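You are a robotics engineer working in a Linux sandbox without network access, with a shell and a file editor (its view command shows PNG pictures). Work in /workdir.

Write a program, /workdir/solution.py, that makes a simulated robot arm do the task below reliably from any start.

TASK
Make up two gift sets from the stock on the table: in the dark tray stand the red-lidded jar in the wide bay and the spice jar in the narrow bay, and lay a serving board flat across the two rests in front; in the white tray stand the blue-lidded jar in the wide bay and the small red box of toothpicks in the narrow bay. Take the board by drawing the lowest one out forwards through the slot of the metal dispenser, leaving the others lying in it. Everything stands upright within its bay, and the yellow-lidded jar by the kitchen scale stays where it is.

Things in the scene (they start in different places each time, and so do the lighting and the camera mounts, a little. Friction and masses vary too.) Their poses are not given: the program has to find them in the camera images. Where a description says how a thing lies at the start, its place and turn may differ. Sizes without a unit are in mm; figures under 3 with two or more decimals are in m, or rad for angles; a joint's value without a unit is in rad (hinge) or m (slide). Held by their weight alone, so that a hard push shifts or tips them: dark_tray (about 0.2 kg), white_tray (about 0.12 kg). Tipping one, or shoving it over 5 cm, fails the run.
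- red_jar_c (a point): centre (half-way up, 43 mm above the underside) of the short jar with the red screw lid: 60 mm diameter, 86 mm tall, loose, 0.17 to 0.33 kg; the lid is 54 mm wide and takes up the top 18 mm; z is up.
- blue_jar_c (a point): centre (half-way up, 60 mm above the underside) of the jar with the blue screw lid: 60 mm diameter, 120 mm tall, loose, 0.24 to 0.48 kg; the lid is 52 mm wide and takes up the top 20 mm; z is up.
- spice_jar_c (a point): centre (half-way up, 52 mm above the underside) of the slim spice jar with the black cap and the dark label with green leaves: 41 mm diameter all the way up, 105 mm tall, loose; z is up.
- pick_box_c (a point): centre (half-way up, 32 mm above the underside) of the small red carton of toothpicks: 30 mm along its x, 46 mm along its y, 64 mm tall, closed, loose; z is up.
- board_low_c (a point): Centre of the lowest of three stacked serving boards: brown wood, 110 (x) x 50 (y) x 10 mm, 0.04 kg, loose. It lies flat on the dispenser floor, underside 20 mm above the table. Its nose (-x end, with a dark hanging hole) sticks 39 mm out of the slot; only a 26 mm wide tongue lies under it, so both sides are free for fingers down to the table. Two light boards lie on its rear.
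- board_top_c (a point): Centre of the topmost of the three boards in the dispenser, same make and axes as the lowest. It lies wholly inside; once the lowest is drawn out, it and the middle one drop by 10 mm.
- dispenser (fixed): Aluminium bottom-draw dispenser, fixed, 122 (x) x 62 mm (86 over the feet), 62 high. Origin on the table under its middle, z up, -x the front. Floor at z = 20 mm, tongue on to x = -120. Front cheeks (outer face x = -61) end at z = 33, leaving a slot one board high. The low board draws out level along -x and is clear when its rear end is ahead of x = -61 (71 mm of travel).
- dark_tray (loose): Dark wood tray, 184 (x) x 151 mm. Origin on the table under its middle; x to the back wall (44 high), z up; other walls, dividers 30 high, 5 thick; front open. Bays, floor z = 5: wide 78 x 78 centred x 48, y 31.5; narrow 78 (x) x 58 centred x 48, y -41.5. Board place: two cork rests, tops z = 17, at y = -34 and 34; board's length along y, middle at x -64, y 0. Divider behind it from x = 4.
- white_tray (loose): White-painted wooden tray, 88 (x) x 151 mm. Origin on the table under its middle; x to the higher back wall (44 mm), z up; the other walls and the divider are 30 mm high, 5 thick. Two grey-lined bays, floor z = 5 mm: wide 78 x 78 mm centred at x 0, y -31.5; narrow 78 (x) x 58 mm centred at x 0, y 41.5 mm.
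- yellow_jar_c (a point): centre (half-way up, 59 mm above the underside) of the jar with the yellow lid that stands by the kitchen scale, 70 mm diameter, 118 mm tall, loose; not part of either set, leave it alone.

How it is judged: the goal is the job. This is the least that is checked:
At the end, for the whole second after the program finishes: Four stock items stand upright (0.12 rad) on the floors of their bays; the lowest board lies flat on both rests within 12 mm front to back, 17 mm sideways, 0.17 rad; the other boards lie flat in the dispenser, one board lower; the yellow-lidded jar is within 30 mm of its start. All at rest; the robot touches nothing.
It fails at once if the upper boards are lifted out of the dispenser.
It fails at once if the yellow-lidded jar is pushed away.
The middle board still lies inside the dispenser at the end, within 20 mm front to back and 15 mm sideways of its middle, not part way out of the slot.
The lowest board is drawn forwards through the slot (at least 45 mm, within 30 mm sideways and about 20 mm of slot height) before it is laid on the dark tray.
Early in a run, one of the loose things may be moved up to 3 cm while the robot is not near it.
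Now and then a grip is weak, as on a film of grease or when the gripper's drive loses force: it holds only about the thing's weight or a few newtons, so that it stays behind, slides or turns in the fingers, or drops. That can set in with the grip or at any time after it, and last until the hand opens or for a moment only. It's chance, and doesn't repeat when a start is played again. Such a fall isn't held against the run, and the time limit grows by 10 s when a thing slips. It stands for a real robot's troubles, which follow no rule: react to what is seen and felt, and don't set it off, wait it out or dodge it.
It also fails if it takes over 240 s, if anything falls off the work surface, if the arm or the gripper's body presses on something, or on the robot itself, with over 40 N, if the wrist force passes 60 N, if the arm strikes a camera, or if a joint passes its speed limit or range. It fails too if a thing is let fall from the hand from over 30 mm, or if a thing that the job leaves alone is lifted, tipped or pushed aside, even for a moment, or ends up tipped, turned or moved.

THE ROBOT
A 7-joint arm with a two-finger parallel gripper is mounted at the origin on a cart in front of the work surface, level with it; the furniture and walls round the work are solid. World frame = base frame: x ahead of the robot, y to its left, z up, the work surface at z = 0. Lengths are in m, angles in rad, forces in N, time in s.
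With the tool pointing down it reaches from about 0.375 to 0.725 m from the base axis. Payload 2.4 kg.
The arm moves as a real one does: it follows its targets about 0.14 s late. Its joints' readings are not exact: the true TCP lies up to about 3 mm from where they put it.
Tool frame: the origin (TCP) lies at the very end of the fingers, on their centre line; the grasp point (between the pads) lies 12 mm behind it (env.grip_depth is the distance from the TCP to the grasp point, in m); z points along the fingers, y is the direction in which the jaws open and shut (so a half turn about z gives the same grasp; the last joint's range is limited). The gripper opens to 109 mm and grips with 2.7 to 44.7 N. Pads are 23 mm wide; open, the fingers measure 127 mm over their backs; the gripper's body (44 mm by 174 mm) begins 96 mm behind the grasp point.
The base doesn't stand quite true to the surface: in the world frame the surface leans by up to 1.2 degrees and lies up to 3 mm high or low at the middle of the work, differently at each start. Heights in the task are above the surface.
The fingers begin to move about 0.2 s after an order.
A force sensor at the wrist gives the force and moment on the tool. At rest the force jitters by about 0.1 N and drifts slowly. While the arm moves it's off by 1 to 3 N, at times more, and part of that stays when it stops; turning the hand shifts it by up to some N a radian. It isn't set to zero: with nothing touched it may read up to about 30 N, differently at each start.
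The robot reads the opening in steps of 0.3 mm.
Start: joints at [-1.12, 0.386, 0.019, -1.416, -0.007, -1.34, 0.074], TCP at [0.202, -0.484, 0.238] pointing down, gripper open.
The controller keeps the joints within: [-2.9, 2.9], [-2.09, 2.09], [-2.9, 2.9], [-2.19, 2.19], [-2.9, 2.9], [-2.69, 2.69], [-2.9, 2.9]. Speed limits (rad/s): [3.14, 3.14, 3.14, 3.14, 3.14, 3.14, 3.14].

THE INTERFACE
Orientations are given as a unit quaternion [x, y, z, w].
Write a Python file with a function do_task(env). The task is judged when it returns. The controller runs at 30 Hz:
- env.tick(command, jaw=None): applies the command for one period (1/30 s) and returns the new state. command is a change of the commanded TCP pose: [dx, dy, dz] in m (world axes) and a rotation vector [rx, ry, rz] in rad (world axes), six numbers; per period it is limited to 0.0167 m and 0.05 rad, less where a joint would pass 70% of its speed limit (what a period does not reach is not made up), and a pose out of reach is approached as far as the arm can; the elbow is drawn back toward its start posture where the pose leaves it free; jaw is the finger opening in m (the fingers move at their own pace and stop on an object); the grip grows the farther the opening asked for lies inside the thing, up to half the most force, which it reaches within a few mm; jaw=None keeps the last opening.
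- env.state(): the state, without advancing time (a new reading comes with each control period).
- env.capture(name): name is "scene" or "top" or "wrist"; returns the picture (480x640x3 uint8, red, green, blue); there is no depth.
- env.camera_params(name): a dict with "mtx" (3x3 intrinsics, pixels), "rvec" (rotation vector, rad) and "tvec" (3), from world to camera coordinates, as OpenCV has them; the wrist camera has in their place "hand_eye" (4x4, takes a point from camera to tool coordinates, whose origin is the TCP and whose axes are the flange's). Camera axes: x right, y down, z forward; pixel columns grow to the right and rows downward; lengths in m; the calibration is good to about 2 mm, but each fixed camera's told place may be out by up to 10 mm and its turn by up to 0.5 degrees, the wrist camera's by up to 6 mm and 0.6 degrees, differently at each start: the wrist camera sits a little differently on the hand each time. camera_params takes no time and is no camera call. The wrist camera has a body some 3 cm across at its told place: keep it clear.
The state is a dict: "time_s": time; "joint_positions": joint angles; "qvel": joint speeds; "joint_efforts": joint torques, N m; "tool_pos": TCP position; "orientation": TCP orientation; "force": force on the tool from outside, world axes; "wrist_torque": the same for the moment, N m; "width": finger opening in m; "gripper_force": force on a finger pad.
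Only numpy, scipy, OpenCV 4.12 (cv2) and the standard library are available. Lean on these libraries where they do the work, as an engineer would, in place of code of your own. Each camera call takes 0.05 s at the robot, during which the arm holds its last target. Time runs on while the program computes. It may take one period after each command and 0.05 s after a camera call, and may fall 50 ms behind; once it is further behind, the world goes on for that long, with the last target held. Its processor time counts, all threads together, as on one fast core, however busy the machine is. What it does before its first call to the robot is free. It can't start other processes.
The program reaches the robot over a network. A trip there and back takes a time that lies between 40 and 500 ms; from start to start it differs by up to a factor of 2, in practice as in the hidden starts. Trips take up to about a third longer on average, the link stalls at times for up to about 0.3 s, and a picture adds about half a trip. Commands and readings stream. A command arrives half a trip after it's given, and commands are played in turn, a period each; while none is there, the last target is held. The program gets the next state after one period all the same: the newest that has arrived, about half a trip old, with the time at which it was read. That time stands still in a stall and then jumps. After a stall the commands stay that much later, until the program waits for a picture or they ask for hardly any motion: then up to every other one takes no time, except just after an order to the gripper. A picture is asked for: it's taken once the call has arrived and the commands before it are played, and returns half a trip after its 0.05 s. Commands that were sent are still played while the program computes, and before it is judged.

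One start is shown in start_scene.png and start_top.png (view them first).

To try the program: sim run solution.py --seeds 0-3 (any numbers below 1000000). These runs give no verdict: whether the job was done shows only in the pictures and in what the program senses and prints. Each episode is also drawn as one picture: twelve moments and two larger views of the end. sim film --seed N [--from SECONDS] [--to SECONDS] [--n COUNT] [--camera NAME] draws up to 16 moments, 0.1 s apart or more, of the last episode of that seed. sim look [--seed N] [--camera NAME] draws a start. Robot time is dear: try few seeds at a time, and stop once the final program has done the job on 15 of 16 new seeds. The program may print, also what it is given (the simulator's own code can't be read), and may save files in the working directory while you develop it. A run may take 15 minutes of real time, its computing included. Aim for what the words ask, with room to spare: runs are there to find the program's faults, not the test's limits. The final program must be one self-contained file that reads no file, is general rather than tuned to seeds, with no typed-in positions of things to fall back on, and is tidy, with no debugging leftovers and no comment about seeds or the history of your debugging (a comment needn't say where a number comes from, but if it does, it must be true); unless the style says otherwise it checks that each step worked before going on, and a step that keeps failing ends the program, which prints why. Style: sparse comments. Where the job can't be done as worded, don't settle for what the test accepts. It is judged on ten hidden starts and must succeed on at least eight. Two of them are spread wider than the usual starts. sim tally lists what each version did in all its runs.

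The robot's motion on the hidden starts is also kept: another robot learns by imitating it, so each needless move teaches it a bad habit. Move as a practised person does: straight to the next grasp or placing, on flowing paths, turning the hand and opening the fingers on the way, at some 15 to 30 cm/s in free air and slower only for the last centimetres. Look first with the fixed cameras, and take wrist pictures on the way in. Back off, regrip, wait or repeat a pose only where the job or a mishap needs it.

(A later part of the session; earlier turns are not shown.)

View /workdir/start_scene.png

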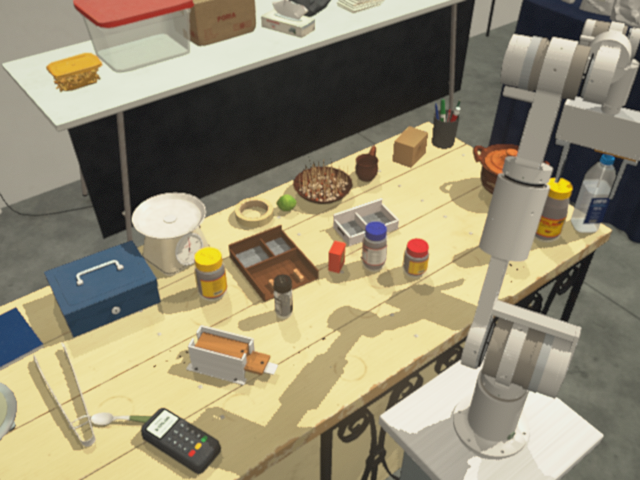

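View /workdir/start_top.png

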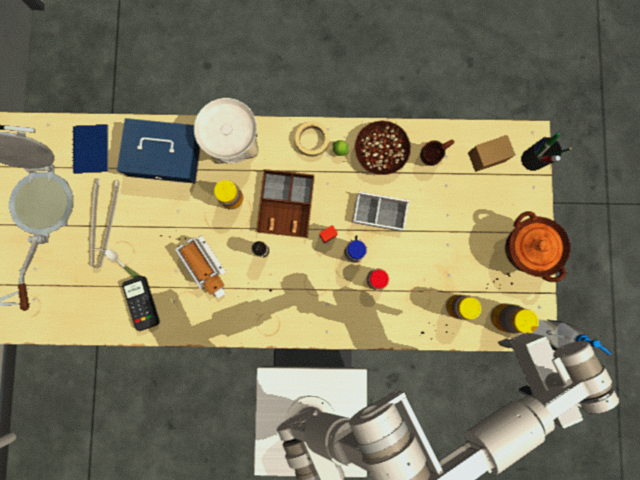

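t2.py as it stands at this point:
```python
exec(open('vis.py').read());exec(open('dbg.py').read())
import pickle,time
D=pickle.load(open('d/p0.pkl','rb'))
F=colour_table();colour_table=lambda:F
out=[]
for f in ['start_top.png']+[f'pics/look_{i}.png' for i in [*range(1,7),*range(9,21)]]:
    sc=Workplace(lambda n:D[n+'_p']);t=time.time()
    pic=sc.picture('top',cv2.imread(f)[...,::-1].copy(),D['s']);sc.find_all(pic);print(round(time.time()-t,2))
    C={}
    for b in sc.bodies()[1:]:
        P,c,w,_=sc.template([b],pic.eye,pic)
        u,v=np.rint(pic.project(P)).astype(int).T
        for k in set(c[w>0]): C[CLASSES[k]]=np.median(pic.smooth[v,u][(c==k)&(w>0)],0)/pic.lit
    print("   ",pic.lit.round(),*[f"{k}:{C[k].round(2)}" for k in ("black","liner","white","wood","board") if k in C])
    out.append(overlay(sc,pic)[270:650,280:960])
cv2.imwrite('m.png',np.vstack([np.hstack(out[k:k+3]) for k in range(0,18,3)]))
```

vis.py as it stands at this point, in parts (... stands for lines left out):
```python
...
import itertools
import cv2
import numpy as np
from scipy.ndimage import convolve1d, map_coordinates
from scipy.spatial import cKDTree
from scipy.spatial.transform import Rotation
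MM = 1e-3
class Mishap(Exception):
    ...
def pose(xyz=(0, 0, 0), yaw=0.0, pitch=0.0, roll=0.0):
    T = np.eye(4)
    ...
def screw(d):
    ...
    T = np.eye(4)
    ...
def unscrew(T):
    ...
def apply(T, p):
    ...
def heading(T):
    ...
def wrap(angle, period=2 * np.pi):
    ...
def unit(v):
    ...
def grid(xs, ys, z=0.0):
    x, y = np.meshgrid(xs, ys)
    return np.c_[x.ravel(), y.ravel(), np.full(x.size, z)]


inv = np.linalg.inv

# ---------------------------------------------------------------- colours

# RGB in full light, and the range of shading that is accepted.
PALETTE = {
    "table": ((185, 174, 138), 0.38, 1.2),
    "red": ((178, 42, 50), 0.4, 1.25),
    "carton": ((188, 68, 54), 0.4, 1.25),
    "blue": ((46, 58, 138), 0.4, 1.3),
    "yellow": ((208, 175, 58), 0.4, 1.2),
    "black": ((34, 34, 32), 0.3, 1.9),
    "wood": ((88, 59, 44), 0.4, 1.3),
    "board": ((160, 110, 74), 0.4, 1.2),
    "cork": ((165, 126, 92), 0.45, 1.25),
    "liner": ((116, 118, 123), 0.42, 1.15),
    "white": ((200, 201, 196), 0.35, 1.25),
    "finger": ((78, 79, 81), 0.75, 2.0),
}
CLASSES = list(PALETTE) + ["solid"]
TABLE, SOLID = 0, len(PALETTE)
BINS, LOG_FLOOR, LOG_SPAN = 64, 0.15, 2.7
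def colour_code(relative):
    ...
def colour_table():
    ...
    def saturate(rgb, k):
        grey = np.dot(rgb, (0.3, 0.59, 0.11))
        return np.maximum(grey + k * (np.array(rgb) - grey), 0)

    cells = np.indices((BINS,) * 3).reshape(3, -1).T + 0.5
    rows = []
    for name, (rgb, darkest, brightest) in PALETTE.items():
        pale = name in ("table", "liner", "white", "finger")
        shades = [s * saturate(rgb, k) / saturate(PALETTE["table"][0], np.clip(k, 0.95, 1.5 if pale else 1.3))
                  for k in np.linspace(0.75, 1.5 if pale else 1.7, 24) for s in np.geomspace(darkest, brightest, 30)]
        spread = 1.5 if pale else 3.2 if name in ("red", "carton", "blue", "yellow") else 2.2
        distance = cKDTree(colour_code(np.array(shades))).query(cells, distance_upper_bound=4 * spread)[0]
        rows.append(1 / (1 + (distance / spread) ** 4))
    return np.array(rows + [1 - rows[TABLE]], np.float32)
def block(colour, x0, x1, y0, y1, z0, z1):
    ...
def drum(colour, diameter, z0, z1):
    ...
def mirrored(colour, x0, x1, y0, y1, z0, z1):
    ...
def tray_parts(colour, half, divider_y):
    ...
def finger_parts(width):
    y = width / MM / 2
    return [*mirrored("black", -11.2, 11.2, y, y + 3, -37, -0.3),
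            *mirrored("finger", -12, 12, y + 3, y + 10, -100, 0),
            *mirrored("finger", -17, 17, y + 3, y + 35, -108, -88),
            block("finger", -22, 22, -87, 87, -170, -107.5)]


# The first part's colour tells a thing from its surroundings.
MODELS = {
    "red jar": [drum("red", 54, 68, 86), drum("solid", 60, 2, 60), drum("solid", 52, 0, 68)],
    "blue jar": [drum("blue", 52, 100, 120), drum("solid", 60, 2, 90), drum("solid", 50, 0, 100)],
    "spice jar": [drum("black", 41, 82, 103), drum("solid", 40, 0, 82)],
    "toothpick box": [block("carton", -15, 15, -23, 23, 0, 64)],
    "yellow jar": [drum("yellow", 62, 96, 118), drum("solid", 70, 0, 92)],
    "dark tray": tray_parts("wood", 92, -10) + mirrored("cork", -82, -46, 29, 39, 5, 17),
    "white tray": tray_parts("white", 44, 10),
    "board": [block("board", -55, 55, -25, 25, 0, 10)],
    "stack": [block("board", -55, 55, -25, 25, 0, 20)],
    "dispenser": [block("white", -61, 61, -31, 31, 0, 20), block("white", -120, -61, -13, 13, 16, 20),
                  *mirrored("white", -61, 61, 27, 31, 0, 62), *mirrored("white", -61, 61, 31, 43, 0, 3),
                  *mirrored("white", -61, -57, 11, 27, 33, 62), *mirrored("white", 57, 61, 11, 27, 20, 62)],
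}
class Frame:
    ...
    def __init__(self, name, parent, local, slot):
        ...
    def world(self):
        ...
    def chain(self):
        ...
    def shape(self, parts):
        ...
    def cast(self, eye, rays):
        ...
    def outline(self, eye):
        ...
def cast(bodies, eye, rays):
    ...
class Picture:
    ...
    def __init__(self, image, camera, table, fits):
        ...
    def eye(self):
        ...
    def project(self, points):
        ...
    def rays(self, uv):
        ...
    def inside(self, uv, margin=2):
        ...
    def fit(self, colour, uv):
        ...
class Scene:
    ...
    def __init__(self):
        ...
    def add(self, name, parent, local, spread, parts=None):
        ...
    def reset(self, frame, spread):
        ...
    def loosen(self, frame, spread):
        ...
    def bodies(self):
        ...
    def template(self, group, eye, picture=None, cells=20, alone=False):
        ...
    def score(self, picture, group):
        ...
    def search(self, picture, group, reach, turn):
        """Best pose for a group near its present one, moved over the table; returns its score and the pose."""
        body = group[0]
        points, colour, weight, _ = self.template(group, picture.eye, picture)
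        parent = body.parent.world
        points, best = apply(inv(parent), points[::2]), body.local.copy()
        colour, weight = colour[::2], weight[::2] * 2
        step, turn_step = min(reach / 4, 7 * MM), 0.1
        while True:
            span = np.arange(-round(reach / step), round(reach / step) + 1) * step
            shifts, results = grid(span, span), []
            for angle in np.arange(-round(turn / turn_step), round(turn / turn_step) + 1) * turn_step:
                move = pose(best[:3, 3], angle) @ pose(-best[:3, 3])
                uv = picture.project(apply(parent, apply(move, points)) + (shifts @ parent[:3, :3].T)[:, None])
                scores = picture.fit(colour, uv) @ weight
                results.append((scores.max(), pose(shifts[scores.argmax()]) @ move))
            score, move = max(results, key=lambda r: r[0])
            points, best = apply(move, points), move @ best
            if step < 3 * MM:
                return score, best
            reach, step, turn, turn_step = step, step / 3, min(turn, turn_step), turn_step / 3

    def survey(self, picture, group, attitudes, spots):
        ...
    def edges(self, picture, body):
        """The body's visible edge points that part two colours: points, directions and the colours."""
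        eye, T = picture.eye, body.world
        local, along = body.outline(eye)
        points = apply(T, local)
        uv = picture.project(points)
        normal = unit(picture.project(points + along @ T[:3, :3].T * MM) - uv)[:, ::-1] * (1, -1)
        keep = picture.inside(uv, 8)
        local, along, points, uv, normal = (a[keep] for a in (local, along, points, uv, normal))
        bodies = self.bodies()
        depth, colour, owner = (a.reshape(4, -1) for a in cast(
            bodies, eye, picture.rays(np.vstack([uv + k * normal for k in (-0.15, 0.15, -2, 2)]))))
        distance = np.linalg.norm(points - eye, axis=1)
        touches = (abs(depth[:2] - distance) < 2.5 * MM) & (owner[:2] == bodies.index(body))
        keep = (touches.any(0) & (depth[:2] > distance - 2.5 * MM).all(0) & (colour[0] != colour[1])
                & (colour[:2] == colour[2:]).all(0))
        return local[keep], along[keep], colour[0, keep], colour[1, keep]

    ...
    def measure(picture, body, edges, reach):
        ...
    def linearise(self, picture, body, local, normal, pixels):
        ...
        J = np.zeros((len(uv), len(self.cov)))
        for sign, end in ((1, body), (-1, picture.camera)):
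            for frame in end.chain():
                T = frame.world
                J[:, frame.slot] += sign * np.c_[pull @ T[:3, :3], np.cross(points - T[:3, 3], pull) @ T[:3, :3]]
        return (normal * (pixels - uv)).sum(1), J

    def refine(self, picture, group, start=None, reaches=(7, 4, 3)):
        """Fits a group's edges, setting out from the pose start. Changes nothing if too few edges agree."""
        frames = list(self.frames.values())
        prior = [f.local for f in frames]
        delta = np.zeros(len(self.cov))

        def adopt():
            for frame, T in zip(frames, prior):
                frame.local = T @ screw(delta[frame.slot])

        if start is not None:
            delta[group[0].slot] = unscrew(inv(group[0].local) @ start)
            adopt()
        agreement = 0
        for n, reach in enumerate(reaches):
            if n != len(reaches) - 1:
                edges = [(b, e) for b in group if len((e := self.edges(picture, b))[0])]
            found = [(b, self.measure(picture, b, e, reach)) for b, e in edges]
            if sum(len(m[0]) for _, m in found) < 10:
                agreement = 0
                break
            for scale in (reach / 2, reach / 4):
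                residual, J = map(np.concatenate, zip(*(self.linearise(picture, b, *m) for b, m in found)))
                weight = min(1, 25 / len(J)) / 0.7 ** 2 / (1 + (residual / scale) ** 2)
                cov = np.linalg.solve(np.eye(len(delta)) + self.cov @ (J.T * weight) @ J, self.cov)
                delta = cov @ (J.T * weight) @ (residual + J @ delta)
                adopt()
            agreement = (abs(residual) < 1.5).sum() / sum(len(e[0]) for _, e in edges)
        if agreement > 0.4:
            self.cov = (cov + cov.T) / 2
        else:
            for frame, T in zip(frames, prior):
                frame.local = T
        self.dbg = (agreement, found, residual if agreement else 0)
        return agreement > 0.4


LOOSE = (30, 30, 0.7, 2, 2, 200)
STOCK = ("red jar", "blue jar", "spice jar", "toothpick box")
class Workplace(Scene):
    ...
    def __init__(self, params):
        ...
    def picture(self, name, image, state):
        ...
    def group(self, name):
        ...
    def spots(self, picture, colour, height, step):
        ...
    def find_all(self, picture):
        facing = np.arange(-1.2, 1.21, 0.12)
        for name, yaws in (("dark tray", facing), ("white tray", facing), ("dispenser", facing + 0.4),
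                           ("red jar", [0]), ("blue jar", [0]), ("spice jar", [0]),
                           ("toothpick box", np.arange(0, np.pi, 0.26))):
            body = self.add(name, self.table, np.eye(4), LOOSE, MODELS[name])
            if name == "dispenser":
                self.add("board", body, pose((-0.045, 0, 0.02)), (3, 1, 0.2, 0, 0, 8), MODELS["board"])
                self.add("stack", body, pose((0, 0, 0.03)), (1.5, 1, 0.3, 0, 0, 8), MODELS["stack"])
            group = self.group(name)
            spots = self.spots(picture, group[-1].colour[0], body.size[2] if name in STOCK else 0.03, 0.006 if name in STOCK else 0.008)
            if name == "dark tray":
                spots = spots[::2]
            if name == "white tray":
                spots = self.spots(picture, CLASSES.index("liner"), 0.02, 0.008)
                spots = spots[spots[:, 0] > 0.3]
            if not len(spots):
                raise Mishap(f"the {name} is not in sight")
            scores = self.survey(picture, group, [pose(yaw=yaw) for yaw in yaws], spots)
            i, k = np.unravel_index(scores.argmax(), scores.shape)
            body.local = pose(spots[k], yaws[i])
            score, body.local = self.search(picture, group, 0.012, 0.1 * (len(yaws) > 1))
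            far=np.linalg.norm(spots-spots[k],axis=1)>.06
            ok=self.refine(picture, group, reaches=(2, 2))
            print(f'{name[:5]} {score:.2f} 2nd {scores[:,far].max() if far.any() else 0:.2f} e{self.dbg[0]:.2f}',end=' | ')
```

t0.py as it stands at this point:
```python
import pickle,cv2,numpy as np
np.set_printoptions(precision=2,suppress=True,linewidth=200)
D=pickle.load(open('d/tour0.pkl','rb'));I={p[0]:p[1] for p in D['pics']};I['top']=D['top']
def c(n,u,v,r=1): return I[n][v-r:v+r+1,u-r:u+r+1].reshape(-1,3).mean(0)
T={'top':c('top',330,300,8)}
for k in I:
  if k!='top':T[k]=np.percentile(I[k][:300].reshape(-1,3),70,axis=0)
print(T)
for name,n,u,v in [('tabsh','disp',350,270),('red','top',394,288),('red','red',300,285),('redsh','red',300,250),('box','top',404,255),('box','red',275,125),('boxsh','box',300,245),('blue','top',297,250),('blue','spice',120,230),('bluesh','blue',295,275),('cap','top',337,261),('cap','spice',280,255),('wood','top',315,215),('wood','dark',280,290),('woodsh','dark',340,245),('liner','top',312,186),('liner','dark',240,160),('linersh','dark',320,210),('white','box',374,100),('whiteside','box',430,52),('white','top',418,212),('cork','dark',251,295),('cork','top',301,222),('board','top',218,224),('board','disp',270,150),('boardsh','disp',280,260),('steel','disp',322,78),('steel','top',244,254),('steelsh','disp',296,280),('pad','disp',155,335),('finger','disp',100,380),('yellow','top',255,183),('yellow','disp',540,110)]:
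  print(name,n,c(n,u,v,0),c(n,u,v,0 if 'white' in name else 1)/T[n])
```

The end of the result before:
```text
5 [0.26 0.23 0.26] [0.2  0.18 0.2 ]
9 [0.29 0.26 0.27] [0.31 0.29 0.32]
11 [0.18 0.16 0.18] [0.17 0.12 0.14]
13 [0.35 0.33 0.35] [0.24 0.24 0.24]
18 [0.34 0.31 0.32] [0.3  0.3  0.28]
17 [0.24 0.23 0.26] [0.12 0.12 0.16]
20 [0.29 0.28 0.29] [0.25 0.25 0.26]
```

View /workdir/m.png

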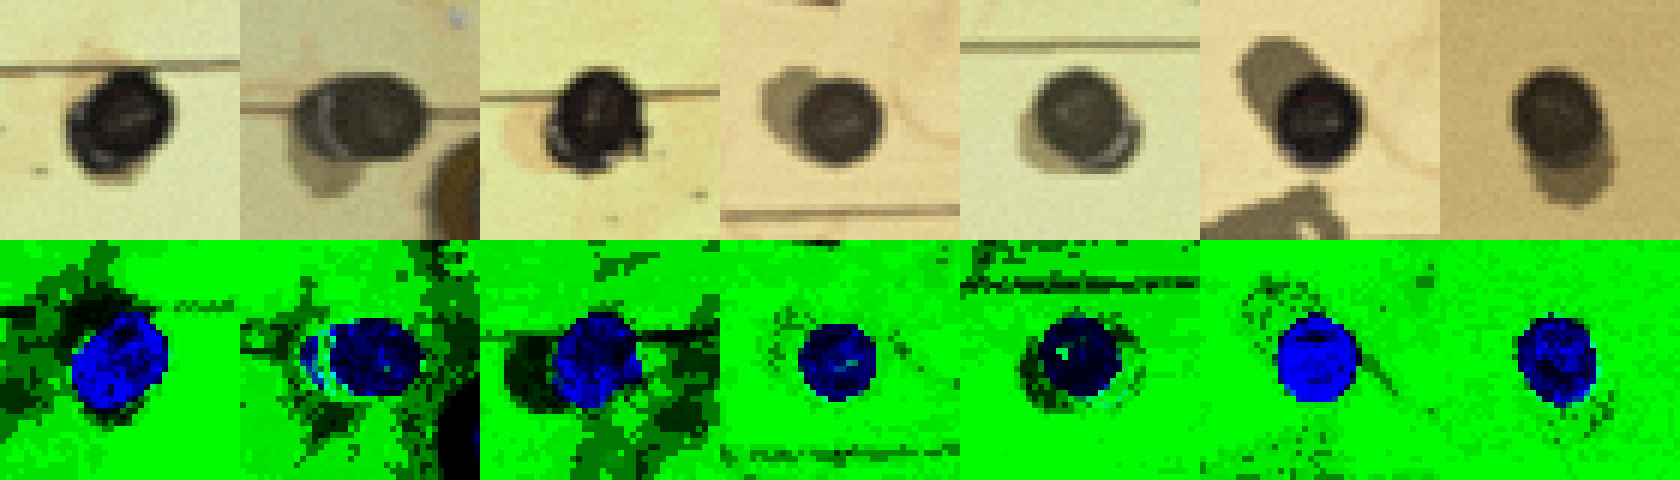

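```bash
cd /workdir; python3 - <<'E'
s=open('vis.py').read()
s=s.replace('''                  for k in np.linspace(0.75, 1.5 if pale else 1.7, 24) for s in np.geomspace(darkest, brightest, 30)]
        spread = 1.5 if pale else 3.2 if name in ("red", "carton", "blue", "yellow") else 2.2
''','''                  for k in np.linspace(0.75, 1.5 if pale else 1.7, 24) for s in np.geomspace(darkest, brightest, 30)]
        tints = [(r, 1, b) for r in (1, 1.06, 1.12) for b in ((0.85, 0.95, 1.05, 1.15) if name == "black" else (1,))]
        shades = (np.array(shades)[:, None] * tints).reshape(-1, 3)
        spread = 1.5 if pale else 3.2 if name in ("red", "carton", "blue", "yellow") else 2.2
''').replace("colour_code(np.array(shades))","colour_code(shades)").replace('"black": ((34, 34, 32), 0.3, 1.9)','"black": ((34, 34, 32), 0.2, 1.65)')
s+='''
    def track(self, picture, name, reach=0.04):
        """Updates a thing that stands on the table; tells whether it was seen."""
        group = self.group(name)
        body = group[0]
        if self.score(picture, group)[1] < 0.6:
            return False
        score, found = self.search(picture, group, reach, 0 if body.round[0] else 0.2)
        print('  ',name,'score %.2f'%score,(unscrew(inv(body.local)@found)*1000).round(1),end=' ')
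        if score < 0.45:
            return False
        if np.linalg.norm(found[:2, 3] - body.local[:2, 3]) > 0.006 or abs(wrap(heading(found) - heading(body.local))) > 0.08:
            self.loosen(body, (20, 20, 0, 0, 0, 100 * (not body.round[0])))
        return self.refine(picture, group, found)

    def calibrate(self, picture):
        """Finds the wrist camera's seat from the finger pads."""
        camera = self.frames["wrist"]
        points, colour, weight, _ = self.template([self.hand], picture.eye, picture, cells=120)
        pads = colour == CLASSES.index("black")
        span = np.arange(-9, 9.1, 1.0) * MM
        shifts = grid(span, span)
        uv = picture.project(points[pads & (weight>0)][::2] - (shifts @ camera.world[:3, :3].T)[:, None])
        shift = shifts[picture.fit(CLASSES.index("black"), uv).mean(1).argmax()]
        return self.refine(picture, [self.hand], camera.local @ pose(shift), reaches=(8, 4, 3), moved=camera)
'''
s=s.replace("start=None, reaches=(7, 4, 3)):","start=None, reaches=(7, 4, 3), moved=None):").replace("            delta[group[0].slot] = unscrew(inv(group[0].local) @ start)","            moved = moved or group[0]\n            delta[moved.slot] = unscrew(inv(moved.local) @ start)")
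open('vis.py','w').write(s)
E
OMP_NUM_THREADS=1 python3 t2.py | grep -v '^   '
cat > t4.py <<'E'
exec(open('vis.py').read());exec(open('dbg.py').read())
import pickle,time
np.set_printoptions(precision=1,suppress=True,linewidth=200)
D=pickle.load(open('d/tour0.pkl','rb'));P=pickle.load(open('d/p0.pkl','rb'))
sc=Workplace(lambda n:P[n+'_p']);he=sc.frames['wrist'].local
sc.find_all(sc.picture('top',D['top'],P['s']));print()
out=[]
for n,im,s in D['pics'][1:9]:
    t=time.time();pic=sc.picture('wrist',im,s);print(n,'%.3f'%(time.time()-t));t=time.time()
    print('  cal',sc.calibrate(pic),'%.2f %.2f'%(sc.dbg[0],np.median(abs(sc.dbg[2]))),unscrew(inv(he)@sc.frames['wrist'].local)*1e3,'%.3f'%(time.time()-t))
    for k in ('dark tray','white tray','dispenser')+STOCK:
        t=time.time();b=sc.frames[k]
        if sc.track(pic,k): print('%.2f %.2f'%(sc.dbg[0],np.median(abs(sc.dbg[2]))),b.world[:3,3]*1e3,'%.3f'%heading(b.local),'t%.3f'%(time.time()-t))
    print('   table',unscrew(sc.table.local)*1e3,'tool',(sc.tool.local[:3,3]-s['tool_pos'])*1e3)
    out.append(overlay(sc,pic))
print(unscrew(sc.frames['board'].local)*1e3,unscrew(sc.frames['stack'].local)*1e3)
cv2.imwrite('m.png',np.vstack([np.hstack([out[1],out[3]]),np.hstack([out[4],out[6]])]))
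E
OMP_NUM_THREADS=1 python3 t4.py
```

View /workdir/m.png

```text
dark  0.83 2nd 0.17 e0.92 | white 0.95 2nd 0.32 e0.37 | dispe 0.86 2nd 0.28 e0.93 | red j 0.88 2nd -0.27 e1.00 | blue  0.90 2nd -0.06 e0.00 | spice 0.75 2nd 0.24 e1.00 | tooth 0.88 2nd -0.18 e1.00 | 1.64
dark  0.84 2nd 0.18 e0.98 | white 0.90 2nd 0.40 e0.85 | dispe 0.78 2nd 0.33 e0.93 | red j 0.85 2nd -0.26 e1.00 | blue  0.88 2nd -0.15 e0.00 | spice 0.85 2nd 0.25 e0.95 | tooth 0.86 2nd -0.09 e0.97 | 0.82
dark  0.84 2nd 0.19 e0.94 | white 0.91 2nd 0.31 e0.66 | dispe 0.86 2nd 0.27 e0.73 | red j 0.86 2nd -0.24 e1.00 | blue  0.85 2nd 0.00 e0.00 | spice 0.85 2nd 0.20 e1.00 | tooth 0.87 2nd -0.10 e1.00 | 0.68
dark  0.75 2nd 0.20 e0.94 | white 0.91 2nd 0.33 e0.68 | dispe 0.82 2nd 0.28 e0.92 | red j 0.85 2nd -0.29 e1.00 | blue  0.89 2nd -0.25 e0.00 | spice 0.82 2nd 0.27 e1.00 | tooth 0.88 2nd -0.09 e1.00 | 1.13
dark  0.87 2nd 0.24 e0.99 | white 0.94 2nd 0.31 e0.52 | dispe 0.82 2nd 0.26 e0.92 | red j 0.82 2nd -0.25 e0.00 | blue  0.83 2nd -0.20 e0.00 | spice 0.84 2nd 0.20 e1.00 | tooth 0.83 2nd -0.05 e0.89 | 0.89
dark  1.00 2nd 0.18 e0.96 | white 0.85 2nd 0.36 e0.33 | dispe 0.85 2nd 0.35 e0.92 | red j 0.85 2nd -0.27 e0.77 | blue  0.90 2nd -0.21 e0.00 | spice 0.80 2nd 0.23 e1.00 | tooth 0.83 2nd -0.08 e1.00 | 0.76
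dark  0.93 2nd 0.18 e0.97 | white 0.92 2nd 0.35 e0.36 | dispe 0.83 2nd 0.32 e0.82 | red j 0.85 2nd -0.25 e1.00 | blue  0.87 2nd -0.17 e0.00 | spice 0.80 2nd 0.22 e0.78 | tooth 0.84 2nd -0.05 e0.96 | 0.83
dark  0.98 2nd 0.19 e0.97 | white 0.89 2nd 0.41 e0.43 | dispe 0.81 2nd 0.25 e0.82 | red j 0.70 2nd -0.28 e1.00 | blue  0.81 2nd 0.00 e0.00 | spice 0.72 2nd 0.28 e0.97 | tooth 0.78 2nd 0.22 e0.94 | 0.87
dark  0.94 2nd 0.24 e0.97 | white 0.88 2nd 0.30 e0.39 | dispe 0.79 2nd 0.24 e0.81 | red j 0.83 2nd -0.26 e1.00 | blue  0.87 2nd 0.00 e0.67 | spice 0.87 2nd 0.34 e1.00 | tooth 0.85 2nd -0.13 e0.92 | 0.67
dark  0.77 2nd 0.23 e0.97 | white 0.88 2nd 0.34 e0.22 | dispe 0.78 2nd 0.25 e0.84 | red j 0.87 2nd -0.22 e1.00 | blue  0.88 2nd -0.18 e0.00 | spice 0.72 2nd 0.24 e1.00 | tooth 0.75 2nd -0.03 e1.00 | 0.8
dark  0.89 2nd 0.17 e0.99 | white 0.93 2nd 0.33 e0.61 | dispe 0.87 2nd 0.36 e0.95 | red j 0.82 2nd -0.27 e0.86 | blue  0.87 2nd -0.22 e0.00 | spice 0.83 2nd 0.24 e1.00 | tooth 0.83 2nd -0.09 e0.95 | 0.65
dark  0.83 2nd 0.20 e0.95 | white 0.92 2nd 0.40 e0.96 | dispe 0.86 2nd 0.32 e0.91 | red j 0.74 2nd -0.20 e1.00 | blue  0.80 2nd -0.79 e1.00 | spice 0.76 2nd 0.21 e0.96 | tooth 0.73 2nd -0.05 e0.98 | 0.65
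dark  0.94 2nd 0.25 e0.96 | white 0.89 2nd 0.33 e0.67 | dispe 0.83 2nd 0.30 e0.77 | red j 0.86 2nd -0.17 e1.00 | blue  0.85 2nd -0.22 e1.00 | spice 0.83 2nd 0.22 e1.00 | tooth 0.85 2nd -0.17 e0.98 | 0.65
dark  0.94 2nd 0.20 e0.98 | white 0.89 2nd 0.37 e0.55 | dispe 0.81 2nd 0.29 e0.96 | red j 0.82 2nd -0.26 e0.00 | blue  0.84 2nd -0.24 e0.00 | spice 0.77 2nd 0.23 e1.00 | tooth 0.78 2nd -0.18 e0.92 | 0.63
dark  0.88 2nd 0.26 e0.97 | white 0.94 2nd 0.39 e0.82 | dispe 0.87 2nd 0.27 e0.93 | red j 0.74 2nd -0.28 e1.00 | blue  0.81 2nd -0.80 e0.00 | spice 0.73 2nd 0.25 e0.95 | tooth 0.79 2nd 0.10 e1.00 | 0.63
dark  0.85 2nd 0.25 e0.97 | white 0.97 2nd 0.29 e0.59 | dispe 0.81 2nd 0.31 e0.95 | red j 0.90 2nd -0.26 e1.00 | blue  0.91 2nd -0.12 e0.00 | spice 0.82 2nd 0.25 e1.00 | tooth 0.83 2nd -0.17 e0.96 | 0.69
dark  0.84 2nd 0.14 e0.99 | white 0.91 2nd 0.38 e0.33 | dispe 0.84 2nd 0.25 e0.90 | red j 0.69 2nd -0.25 e1.00 | blue  0.79 2nd 0.00 e0.73 | spice 0.66 2nd 0.33 e1.00 | tooth 0.77 2nd 0.23 e1.00 | 0.79
dark  0.84 2nd 0.20 e0.96 | white 0.88 2nd 0.34 e0.25 | dispe 0.80 2nd 0.34 e0.93 | red j 0.82 2nd -0.25 e0.86 | blue  0.84 2nd -0.20 e1.00 | spice 0.81 2nd 0.25 e1.00 | tooth 0.84 2nd -0.15 e0.89 | 0.73
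dark  0.82 2nd 0.24 e0.89 | white 0.91 2nd 0.39 e0.44 | dispe 0.81 2nd 0.26 e0.79 | red j 0.69 2nd -0.29 e0.00 | blue  0.80 2nd -0.25 e0.76 | spice 0.73 2nd 0.29 e1.00 | tooth 0.79 2nd 0.19 e1.00 | 0.61
dark  0.84 2nd 0.22 e0.97 | white 0.91 2nd 0.40 e0.87 | dispe 0.78 2nd 0.34 e0.92 | red j 0.86 2nd -0.26 e1.00 | blue  0.88 2nd -0.18 e0.00 | spice 0.82 2nd 0.26 e0.90 | tooth 0.84 2nd -0.06 e0.92 | 
red 0.010
  cal True 0.80 0.45 [-1.1 -4.8  2.1  2.   2.4  5. ] 0.046
   red jar score 0.82 [-7.  -2.3 -0.  -0.   0.   0. ] 0.87 0.29 [ 382.3 -196.1   -9.6] -0.001 t0.034
   spice jar score 0.86 [-2.3  7.   0.   0.   0.   0. ] 0.90 0.78 [461.2 -27.5  -6.3] 0.000 t0.030
   toothpick box score 0.93 [ -2.3   0.5  -0.    0.   -0.  -33.3] 1.00 0.27 [ 481.9 -229.8  -11.2] 1.782 t0.045
   table [ 0.  -0.1 -1.9 27.9  6.7  0. ] tool [0.  0.  0.1]
box 0.008
  cal True 0.82 0.43 [-1.9 -3.7  1.6  8.5  6.5  4.4] 0.047
   white tray score 0.84 [-2.3  0.2  0.   0.  -0.  33.3] 0.48 0.31 [ 608.6 -295.1   -9.8] 0.081 t0.066
   red jar score 0.90 [ 0.  -2.3  0.   0.  -0.  -0. ] 0.74 0.40 [ 381.9 -196.    -9.1] 0.090 t0.033
   spice jar score 0.91 [-2.3  0.  -0.   0.  -0.  -0. ] 0.71 0.81 [460.4 -29.1  -4.4] 0.253 t0.030
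   toothpick box score 0.97 [  0.   -0.    0.    0.   -0.  -33.3] 1.00 0.34 [ 480.8 -230.3   -8.9] 1.768 t0.046
   table [ 0.  -0.  -3.6 27.1 -1.  -0.1] tool [ 1.4 -0.1 -0.4]
white 0.008
  cal True 0.80 0.44 [-1.7 -3.3  1.6 10.5  5.9  5.4] 0.048
   white tray score 0.88 [-4.3  5.   0.   0.   0.   0. ] 0.75 0.38 [ 606.5 -290.3   -8.1] 0.073 t0.068
   toothpick box score 0.85 [  3.2   4.1   0.    0.1  -0.  -66.7] 1.00 0.41 [ 480.8 -230.4   -7.7] 1.764 t0.046
   table [ 0.   0.  -4.2 25.1 -3.7 -0.1] tool [ 1.2 -0.3 -0.9]
spice 0.010
  cal True 0.82 0.46 [-2.  -2.7  1.4 14.3  7.3  5.2] 0.048
   dark tray score 0.84 [ 5.1 18.1 -0.   0.   0.   0. ] 0.90 0.20 [644.9  30.4  -0.6] -0.241 t0.051
   white tray score 0.89 [ 2.  -4.8 -0.  -0.  -0.  33.3] 0.70 0.39 [ 608.1 -291.3   -7.2] 0.074 t0.055
   red jar score 0.90 [ 2.2 -2.4  0.   0.   0.  -0. ] 0.76 0.56 [ 382.7 -196.7   -7.8] 0.066 t0.034
   blue jar score 0.89 [-4.7  2.3  0.   0.   0.   0. ] 0.78 0.34 [491.   78.1   0.2] 0.158 t0.034
   spice jar score 0.90 [-1.  -4.6  0.  -0.   0.  -0. ] 0.90 0.41 [461.7 -32.6  -2.1] 0.079 t0.029
   toothpick box score 0.94 [  0.    0.    0.    0.1  -0.1 -66.7] 1.00 0.52 [ 481.5 -231.8   -7. ] 1.765 t0.043
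   table [ 0.  -0.  -3.2 27.  -4.  -0.1] tool [-0.4  2.9  0.3]
dark 0.008
  cal True 0.82 0.37 [-2.2 -2.4  1.3 15.9  8.4  4.7] 0.050
   dark tray score 0.95 [  1.1  -4.5  -0.   -0.    0.  -33.3] 0.93 0.40 [644.7  32.    0.1] -0.245 t0.072
   white tray score 0.89 [0. 0. 0. 0. 0. 0.] 0.75 0.26 [ 607.3 -292.3   -7.2] 0.073 t0.056
   toothpick box score 0.93 [-1.8  2.7 -0.  -0.1  0.  66.7] 0.96 0.83 [ 480.7 -232.2   -6.8] 1.768 t0.048
   table [ 0.  -0.  -2.1 26.4 -2.1 -0.1] tool [ 0.5  2.2 -0. ]
blue 0.008
  cal True 0.77 0.39 [-1.8 -2.8  1.4 13.4  6.8  5.7] 0.048
   dark tray score 0.97 [ 0.6 -2.3 -0.   0.   0.   0. ] 0.95 0.31 [645.1  31.7   0.8] -0.245 t0.064
   dispenser score 0.88 [ -3.3  -0.3  -0.   -0.    0.  -33.3] 0.90 0.36 [570.1 304.    7.2] 0.694 t0.075
   blue jar score 0.89 [-0.4 -2.3  0.  -0.  -0.   0. ] 0.91 0.52 [491.2  77.5   0.3] 0.089 t0.034
   toothpick box score 0.93 [-0.   0.   0.  -0.1  0.  33.3] 0.84 0.58 [ 481.  -232.6   -6.8] 1.769 t0.045
   table [ 0.  -0.  -3.1 25.  -3.8 -0.1] tool [ 0.1  1.9 -0.1]
disp 0.009
  cal True 0.81 0.41 [-1.7 -2.6  1.4 14.8  5.9  5.8] 0.048
   dark tray score 0.95 [ -0.    0.   -0.   -0.    0.  -33.3] 0.90 0.47 [645.1  31.4   0.5] -0.245 t0.061
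   dispenser score 0.88 [-1.8  1.5  0.   0.  -0.  33.3] 0.81 0.59 [570.2 304.5   6.2] 0.692 t0.086
   table [ 0.   0.  -4.  23.8 -5.2 -0.1] tool [0.3 1.2 0.4]
w70 0.008
  cal True 0.82 0.34 [-1.9 -2.4  1.3 15.9  6.9  5.5] 0.047
   dark tray score 0.96 [  0.    0.    0.   -0.    0.  -33.3] 0.90 0.45 [645.1  31.1   0.6] -0.244 t0.060
   dispenser score 0.89 [-1.8  1.5  0.   0.  -0.  33.3] 0.81 0.46 [570.2 304.2   5.9] 0.692 t0.082
   table [ 0.   0.  -4.6 22.9 -6.4 -0.1] tool [0.6 1.4 0.3]
[-46.7   0.6  20.    0.    0.   -0.1] [-1.4  0.1 29.9  0.   0.   0.3]
```

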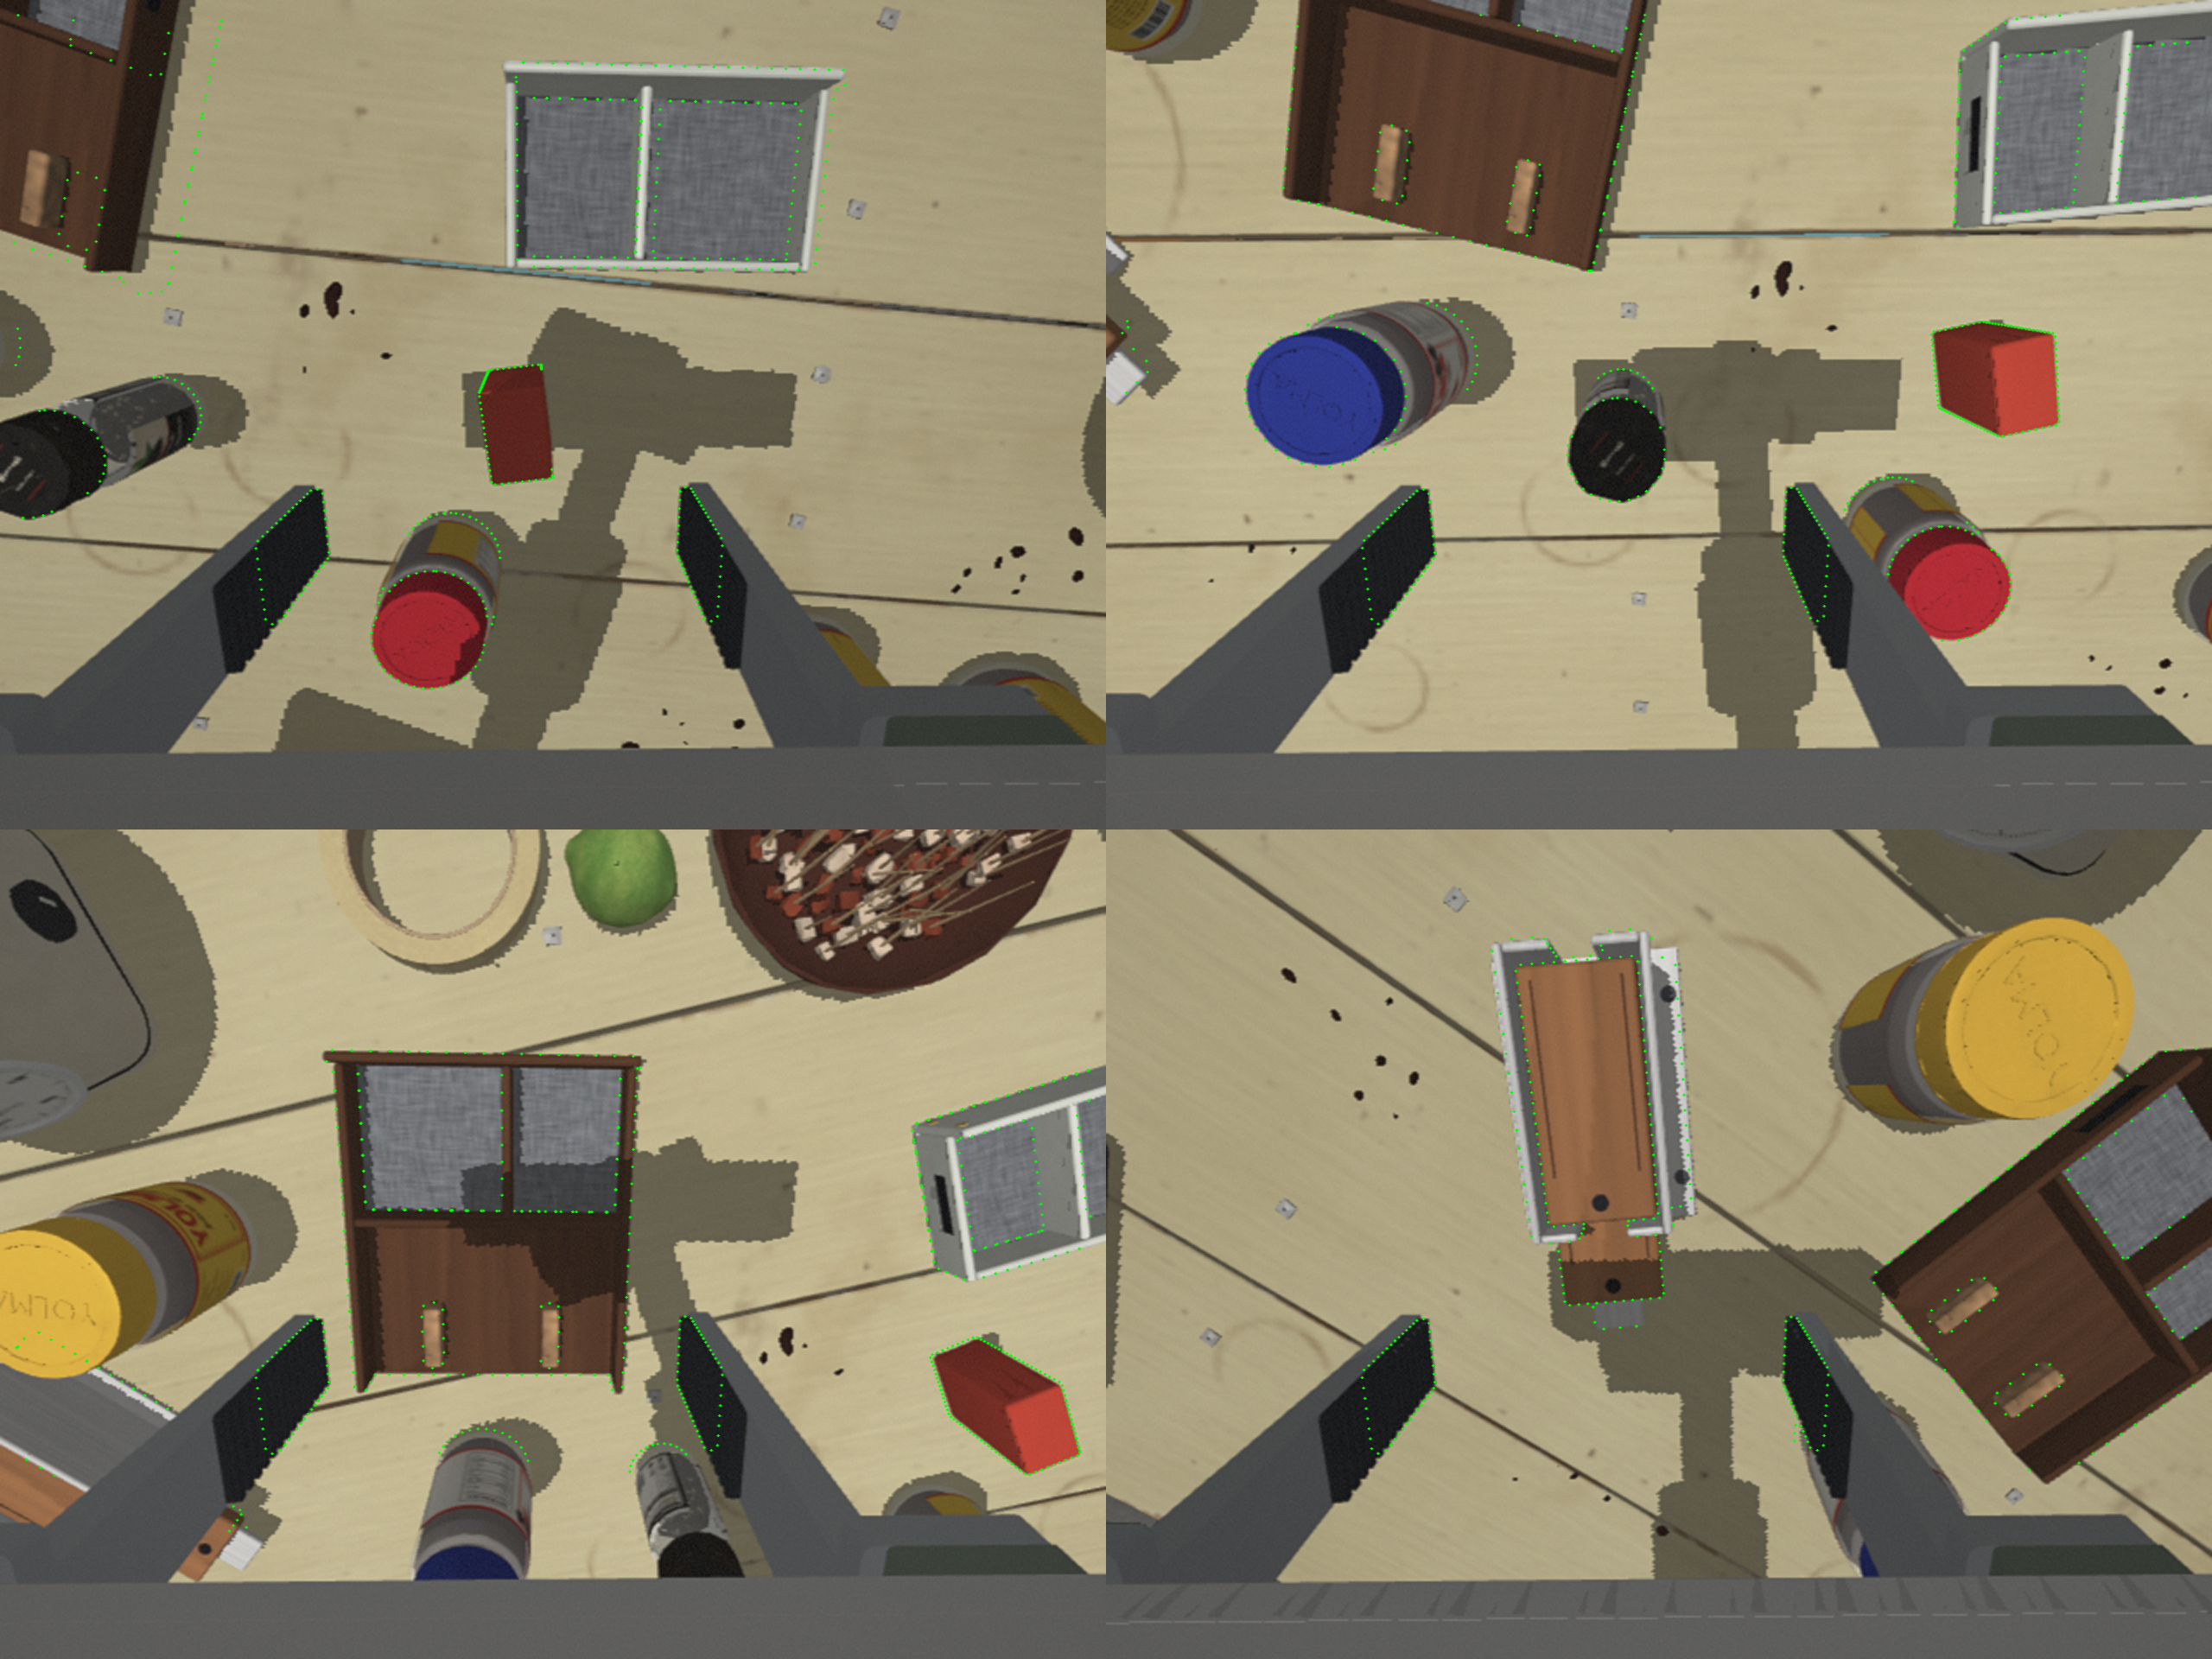

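```bash
cd /workdir; python3 - <<'E'
s=open('vis.py').read()
s=s.replace("y, y + 3, -37, -0.3","y, y + 3, -60, -0.3")
s=s.replace('drum("solid", 60, 2, 60), drum("solid", 52, 0, 68)','drum("solid", 60, 7, 58), drum("solid", 50, 0, 68)')
s=s.replace('drum("solid", 60, 2, 90), drum("solid", 50, 0, 100)','drum("solid", 60, 7, 88), drum("solid", 48, 0, 100)')
s=s.replace('drum("solid", 40, 0, 82)','drum("solid", 40, 5, 82), drum("solid", 32, 0, 5)')
s=s.replace("""                & (colour[:2] == colour[2:]).all(0))""","""                & ((colour[:2] == colour[2:]) | (colour[:2] == SOLID) & (colour[1::-1] != TABLE)).all(0)
                & ~np.isin(colour[:2], GREYS).all(0))""")
s=s.replace("BINS, LOG",'GREYS = [CLASSES.index(c) for c in ("liner", "white", "finger")]\nBINS, LOG',1)
s=s.replace("            print(f'{name[:5]}","            self.loosen(body, (2.5, 2.5, 0, 0, 0, 30 * (len(yaws) > 1)))\n            print(f'{name[:5]}")
s=s.replace("""        if np.linalg.norm(found[:2, 3] - body.local[:2, 3]) > 0.006 or abs(wrap(heading(found) - heading(body.local))) > 0.08:
            self.loosen(body, (20, 20, 0, 0, 0, 100 * (not body.round[0])))
""","""        jump = unscrew(inv(body.local) @ found)
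        doubt = np.sqrt(self.cov[body.slot, body.slot]) * 2.5 + np.array((5, 5, 1, 1, 1, 80)) * MM
        if (abs(jump) > doubt).any():
            print('MOVED',end=' ')
            self.loosen(body, (20, 20, 0, 0, 0, 100 * (not body.round[0])))
        self.loosen(body, (1, 1, 0, 0, 0, 5))
""")
s=s.replace("min(turn, turn_step), turn_step / 3","min(turn, turn_step), turn_step / 3")
open('vis.py','w').write(s)
E
sed -i 's/^        if sc.track(pic,k): print/        if sc.track(pic,k): OBS.append((pic,s,sc.dbg[1]));print/; s/^out=\[\]/out=[];OBS=[]/; s/^    for k in (.dark/    OBS.append((pic,s,sc.dbg[1]))\n&/' t4.py
cat >> t4.py <<'E'
from scipy.optimize import least_squares
names=['dark tray','white tray','dispenser',*STOCK]
base={k:f.local.copy() for k,f in sc.frames.items()};K0=sc.frames['wrist'].mtx.copy()
def res(x,free,show=False):
    sc.frames['wrist'].local=he@screw(x[:6]*1e-3); sc.table.local=screw(np.r_[0,0,x[6:9],0]*1e-3)
    for i,k in enumerate(names): sc.frames[k].local=base[k]@screw(np.r_[x[9+4*i:12+4*i],0,0,x[12+4*i]]*1e-3)
    f,cx,cy,k1=x[-4:]*free;R=[];st={}
    for pic,s,found in OBS:
        sc.tool.local=screw(np.r_[s["tool_pos"], Rotation.from_quat(s["orientation"]).as_rotvec()])
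        for b,(l,n,px) in found:
            p=apply(inv(sc.frames['wrist'].world)@b.world,l);q=p[:,:2]/p[:,2:];q=q*(1+k1*1e-2*(q*q).sum(1,keepdims=True))
            r=(n*(px-(q*(K0[0,0]+f)+K0[:2,2]+(cx,cy)))).sum(1);R.append(r*(.4 if b.name=='hand' else 1));st.setdefault(b.name,[]).extend(r)
    if show: print({k:round(float(np.median(np.abs(v))),2) for k,v in st.items()})
    return np.concatenate(R+[x[11:-4:4]/1.,x*.003])
for free in [(0,0,0,0),(1,1,1,0),(1,1,1,1)]:
    r=least_squares(res,np.zeros(13+4*len(names)),args=(np.array(free),),loss='cauchy',f_scale=.5,diff_step=None);x=r.x
    print(free,'cost %.1f'%r.cost,'he',x[:6],'table',x[6:9],'dz',x[11:-4:4],'intr',x[-4:]);res(x,np.array(free),1)
E
OMP_NUM_THREADS=1 python3 t4.py
```

```text
dark  0.84 2nd 0.22 e0.97 | white 0.91 2nd 0.40 e0.93 | dispe 0.73 2nd 0.32 e0.91 | red j 0.82 2nd -0.24 e1.00 | blue  0.89 2nd -0.18 e1.00 | spice 0.86 2nd 0.25 e0.86 | tooth 0.87 2nd -0.06 e0.97 | 
red 0.010
  cal True 0.89 0.48 [-0.9 -4.1 -1.   2.  -0.1  1.8] 0.049
   red jar score 0.86 [-7.   2.3 -0.   0.   0.  -0. ] 0.90 0.29 [ 382.9 -195.4   -6.7] -0.023 t0.034
   spice jar score 0.84 [ 0.   9.3  0.  -0.  -0.  -0. ] 0.82 0.63 [461.5 -28.8  -1.5] 0.132 t0.033
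   toothpick box score 0.95 [-0.5 -2.3  0.  -0.   0.  33.3] 1.00 0.16 [ 482.1 -229.2   -6.6] 1.779 t0.043
   table [ 0.  -0.1  0.3 27.7  1.4  0.1] tool [ 0. -0. -0.]
box 0.007
  cal True 0.88 0.52 [-1.2 -3.3 -1.2  6.6  1.9  2.8] 0.053
   white tray score 0.83 [ 0.2  2.3  0.   0.  -0.  33.3] 1.00 0.26 [ 607.  -289.7   -5.5] 0.082 t0.063
   red jar score 0.87 [-4.9  1.8 -0.  -0.  -0.  -0. ] 0.80 0.36 [ 381.5 -195.1   -5. ] -0.134 t0.032
   spice jar score 0.92 [-2.3  0.2 -0.   0.  -0.   0. ] 0.85 0.56 [460.3 -30.6   0.6] 0.059 t0.031
   toothpick box score 0.93 [ 0.  0.  0. -0. -0. -0.] 0.98 0.26 [ 480.2 -229.6   -5.1] 1.771 t0.042
   table [ 0.  -0.  -0.7 25.8 -3.4 -0. ] tool [ 1.1 -0.  -0.4]
white 0.007
  cal True 0.88 0.52 [-1.2 -3.1 -1.3  7.4  2.   3.7] 0.049
   white tray score 0.87 [-2.3  0.2  0.   0.  -0.   0. ] 0.93 0.28 [ 606.6 -289.7   -4.4] 0.078 t0.062
   toothpick box score 0.88 [ 0.5  2.3 -0.  -0.  -0.   0. ] 1.00 0.27 [ 478.4 -229.1   -4.5] 1.765 t0.044
   table [ 0.  -0.  -0.7 25.4 -4.4 -0. ] tool [ 1.  -0.3 -0.5]
spice 0.007
  cal True 0.87 0.53 [-1.3 -2.9 -1.4  9.1  2.5  3.8] 0.049
   dark tray score 1.06 [ 7.9 16.4 -0.   0.   0.  66.7] MOVED 0.92 0.21 [644.   31.3   2.7] -0.242 t0.049
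   white tray score 0.85 [ 2.  -4.8 -0.  -0.  -0.  33.3] 1.00 0.22 [ 607.4 -291.5   -4.3] 0.079 t0.052
   red jar score 0.89 [ 0.4 -2.3  0.  -0.  -0.  -0. ] 0.93 0.52 [ 382.5 -197.4   -4.4] -0.147 t0.031
   blue jar score 0.91 [ 0.  0.  0. -0. -0. -0.] 0.83 0.32 [490.7  77.8   3.2] 0.152 t0.032
   spice jar score 0.88 [-0.3 -4.7  0.   0.  -0.   0. ] 0.85 0.39 [461.4 -33.7   1.1] 0.016 t0.031
   toothpick box score 0.93 [ -2.7  -1.8  -0.    0.1  -0.  -66.7] 1.00 0.46 [ 480.5 -231.8   -4.4] 1.765 t0.043
   table [ 0.  -0.  -0.6 25.1 -4.5 -0. ] tool [-0.6  2.1  0.5]
dark 0.007
  cal True 0.88 0.54 [-1.3 -2.7 -1.4 10.   3.   4.2] 0.053
   dark tray score 0.94 [  0.6  -2.3  -0.   -0.    0.  -33.3] 0.94 0.37 [643.9  30.9   3.2] -0.245 t0.067
   white tray score 0.91 [-0.2 -2.3 -0.   0.   0.  -0. ] 0.97 0.26 [ 606.4 -292.5   -4.4] 0.078 t0.053
   toothpick box score 0.94 [-1.8  2.7 -0.  -0.1  0.  66.7] 0.99 0.59 [ 478.7 -233.4   -4.8] 1.775 t0.047
   table [ 0.  -0.  -0.5 24.7 -4.2 -0. ] tool [ 0.3  1.2 -0. ]
blue 0.008
  cal True 0.85 0.50 [-1.3 -2.9 -1.4  9.   3.   4.7] 0.067
   dark tray score 0.99 [ 0.6 -2.3 -0.   0.   0.   0. ] 0.95 0.29 [643.8  30.8   3.4] -0.244 t0.062
   dispenser score 0.85 [ -6.3  -3.9  -0.    0.    0.  -33.3] 0.92 0.27 [569.  304.2   8.7] 0.687 t0.076
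   blue jar score 0.90 [-0.3 -2.3  0.  -0.  -0.  -0. ] 0.94 0.40 [490.7  76.5   2.4] 0.051 t0.033
   toothpick box score 0.93 [-2.3  0.5 -0.  -0.   0.  -0. ] 0.99 0.46 [ 479.8 -235.3   -5. ] 1.775 t0.044
   table [ 0.  -0.  -1.7 22.9 -5.6 -0. ] tool [-0.1  1.1  0.2]
disp 0.029
  cal True 0.88 0.56 [-1.3 -2.8 -1.4  9.5  2.8  4.5] 0.093
   dark tray score 0.96 [ 0.  0.  0. -0.  0.  0.] 0.86 0.31 [643.6  30.1   3. ] -0.243 t0.075
   dispenser score 0.89 [-1.5 -1.8 -0.  -0.  -0.  -0. ] 0.82 0.51 [569.  303.6   8. ] 0.688 t0.087
   table [ 0.  -0.  -1.9 22.  -5.7 -0. ] tool [-0.   0.7  0.6]
w70 0.030
  cal True 0.89 0.47 [-1.4 -2.8 -1.5  9.6  3.8  4.7] 0.225
   dark tray score 0.96 [-2.3 -0.6  0.   0.  -0.  -0. ] 0.87 0.31 [643.3  29.2   2.9] -0.241 t0.056
   dispenser score 0.89 [  0.    0.    0.   -0.    0.  -33.3] 0.83 0.44 [568.8 302.6   7.7] 0.688 t0.082
   table [ 0.   0.  -2.1 21.2 -6.  -0.1] tool [0.2 0.5 0.4]
[-47.    0.7  20.    0.    0.    0.3] [-1.1  0.3 29.9  0.   0.   1.3]
(0, 0, 0, 0) cost 310.5 he [-1.9 -2.7 -1.6  9.   8.   7.6] table [ 0.  10.5 -8.2] dz [-1.8 -0.3  0.1  0.1 -1.3  1.8  0.6] intr [0. 0. 0. 0.]
{'hand': 0.56, 'red jar': 0.55, 'spice jar': 0.66, 'toothpick box': 0.6, 'white tray': 0.52, 'dark tray': 0.4, 'blue jar': 0.39, 'dispenser': 0.47, 'board': 0.34, 'stack': 0.32}
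(1, 1, 1, 0) cost 264.1 he [-1.8 -1.2 -9.   0.3  8.2  7.8] table [-11.   10.7 -11.2] dz [-3.8 -3.5 -0.2  1.1  1.7  4.2 -0.1] intr [20.2  0.6  7.5  0. ]
{'hand': 0.46, 'red jar': 0.41, 'spice jar': 0.64, 'toothpick box': 0.53, 'white tray': 0.48, 'dark tray': 0.38, 'blue jar': 0.39, 'dispenser': 0.48, 'board': 0.4, 'stack': 0.41}
(1, 1, 1, 1) cost 263.7 he [-1.8 -1.2 -8.9  0.8  8.   8. ] table [-10.4  10.7 -10.9] dz [-3.8 -3.5 -0.2  0.8  1.5  4.1 -0.1] intr [19.9  0.5  7.1 -0.2]
{'hand': 0.45, 'red jar': 0.4, 'spice jar': 0.64, 'toothpick box': 0.51, 'white tray': 0.47, 'dark tray': 0.4, 'blue jar': 0.37, 'dispenser': 0.51, 'board': 0.42, 'stack': 0.39}
```

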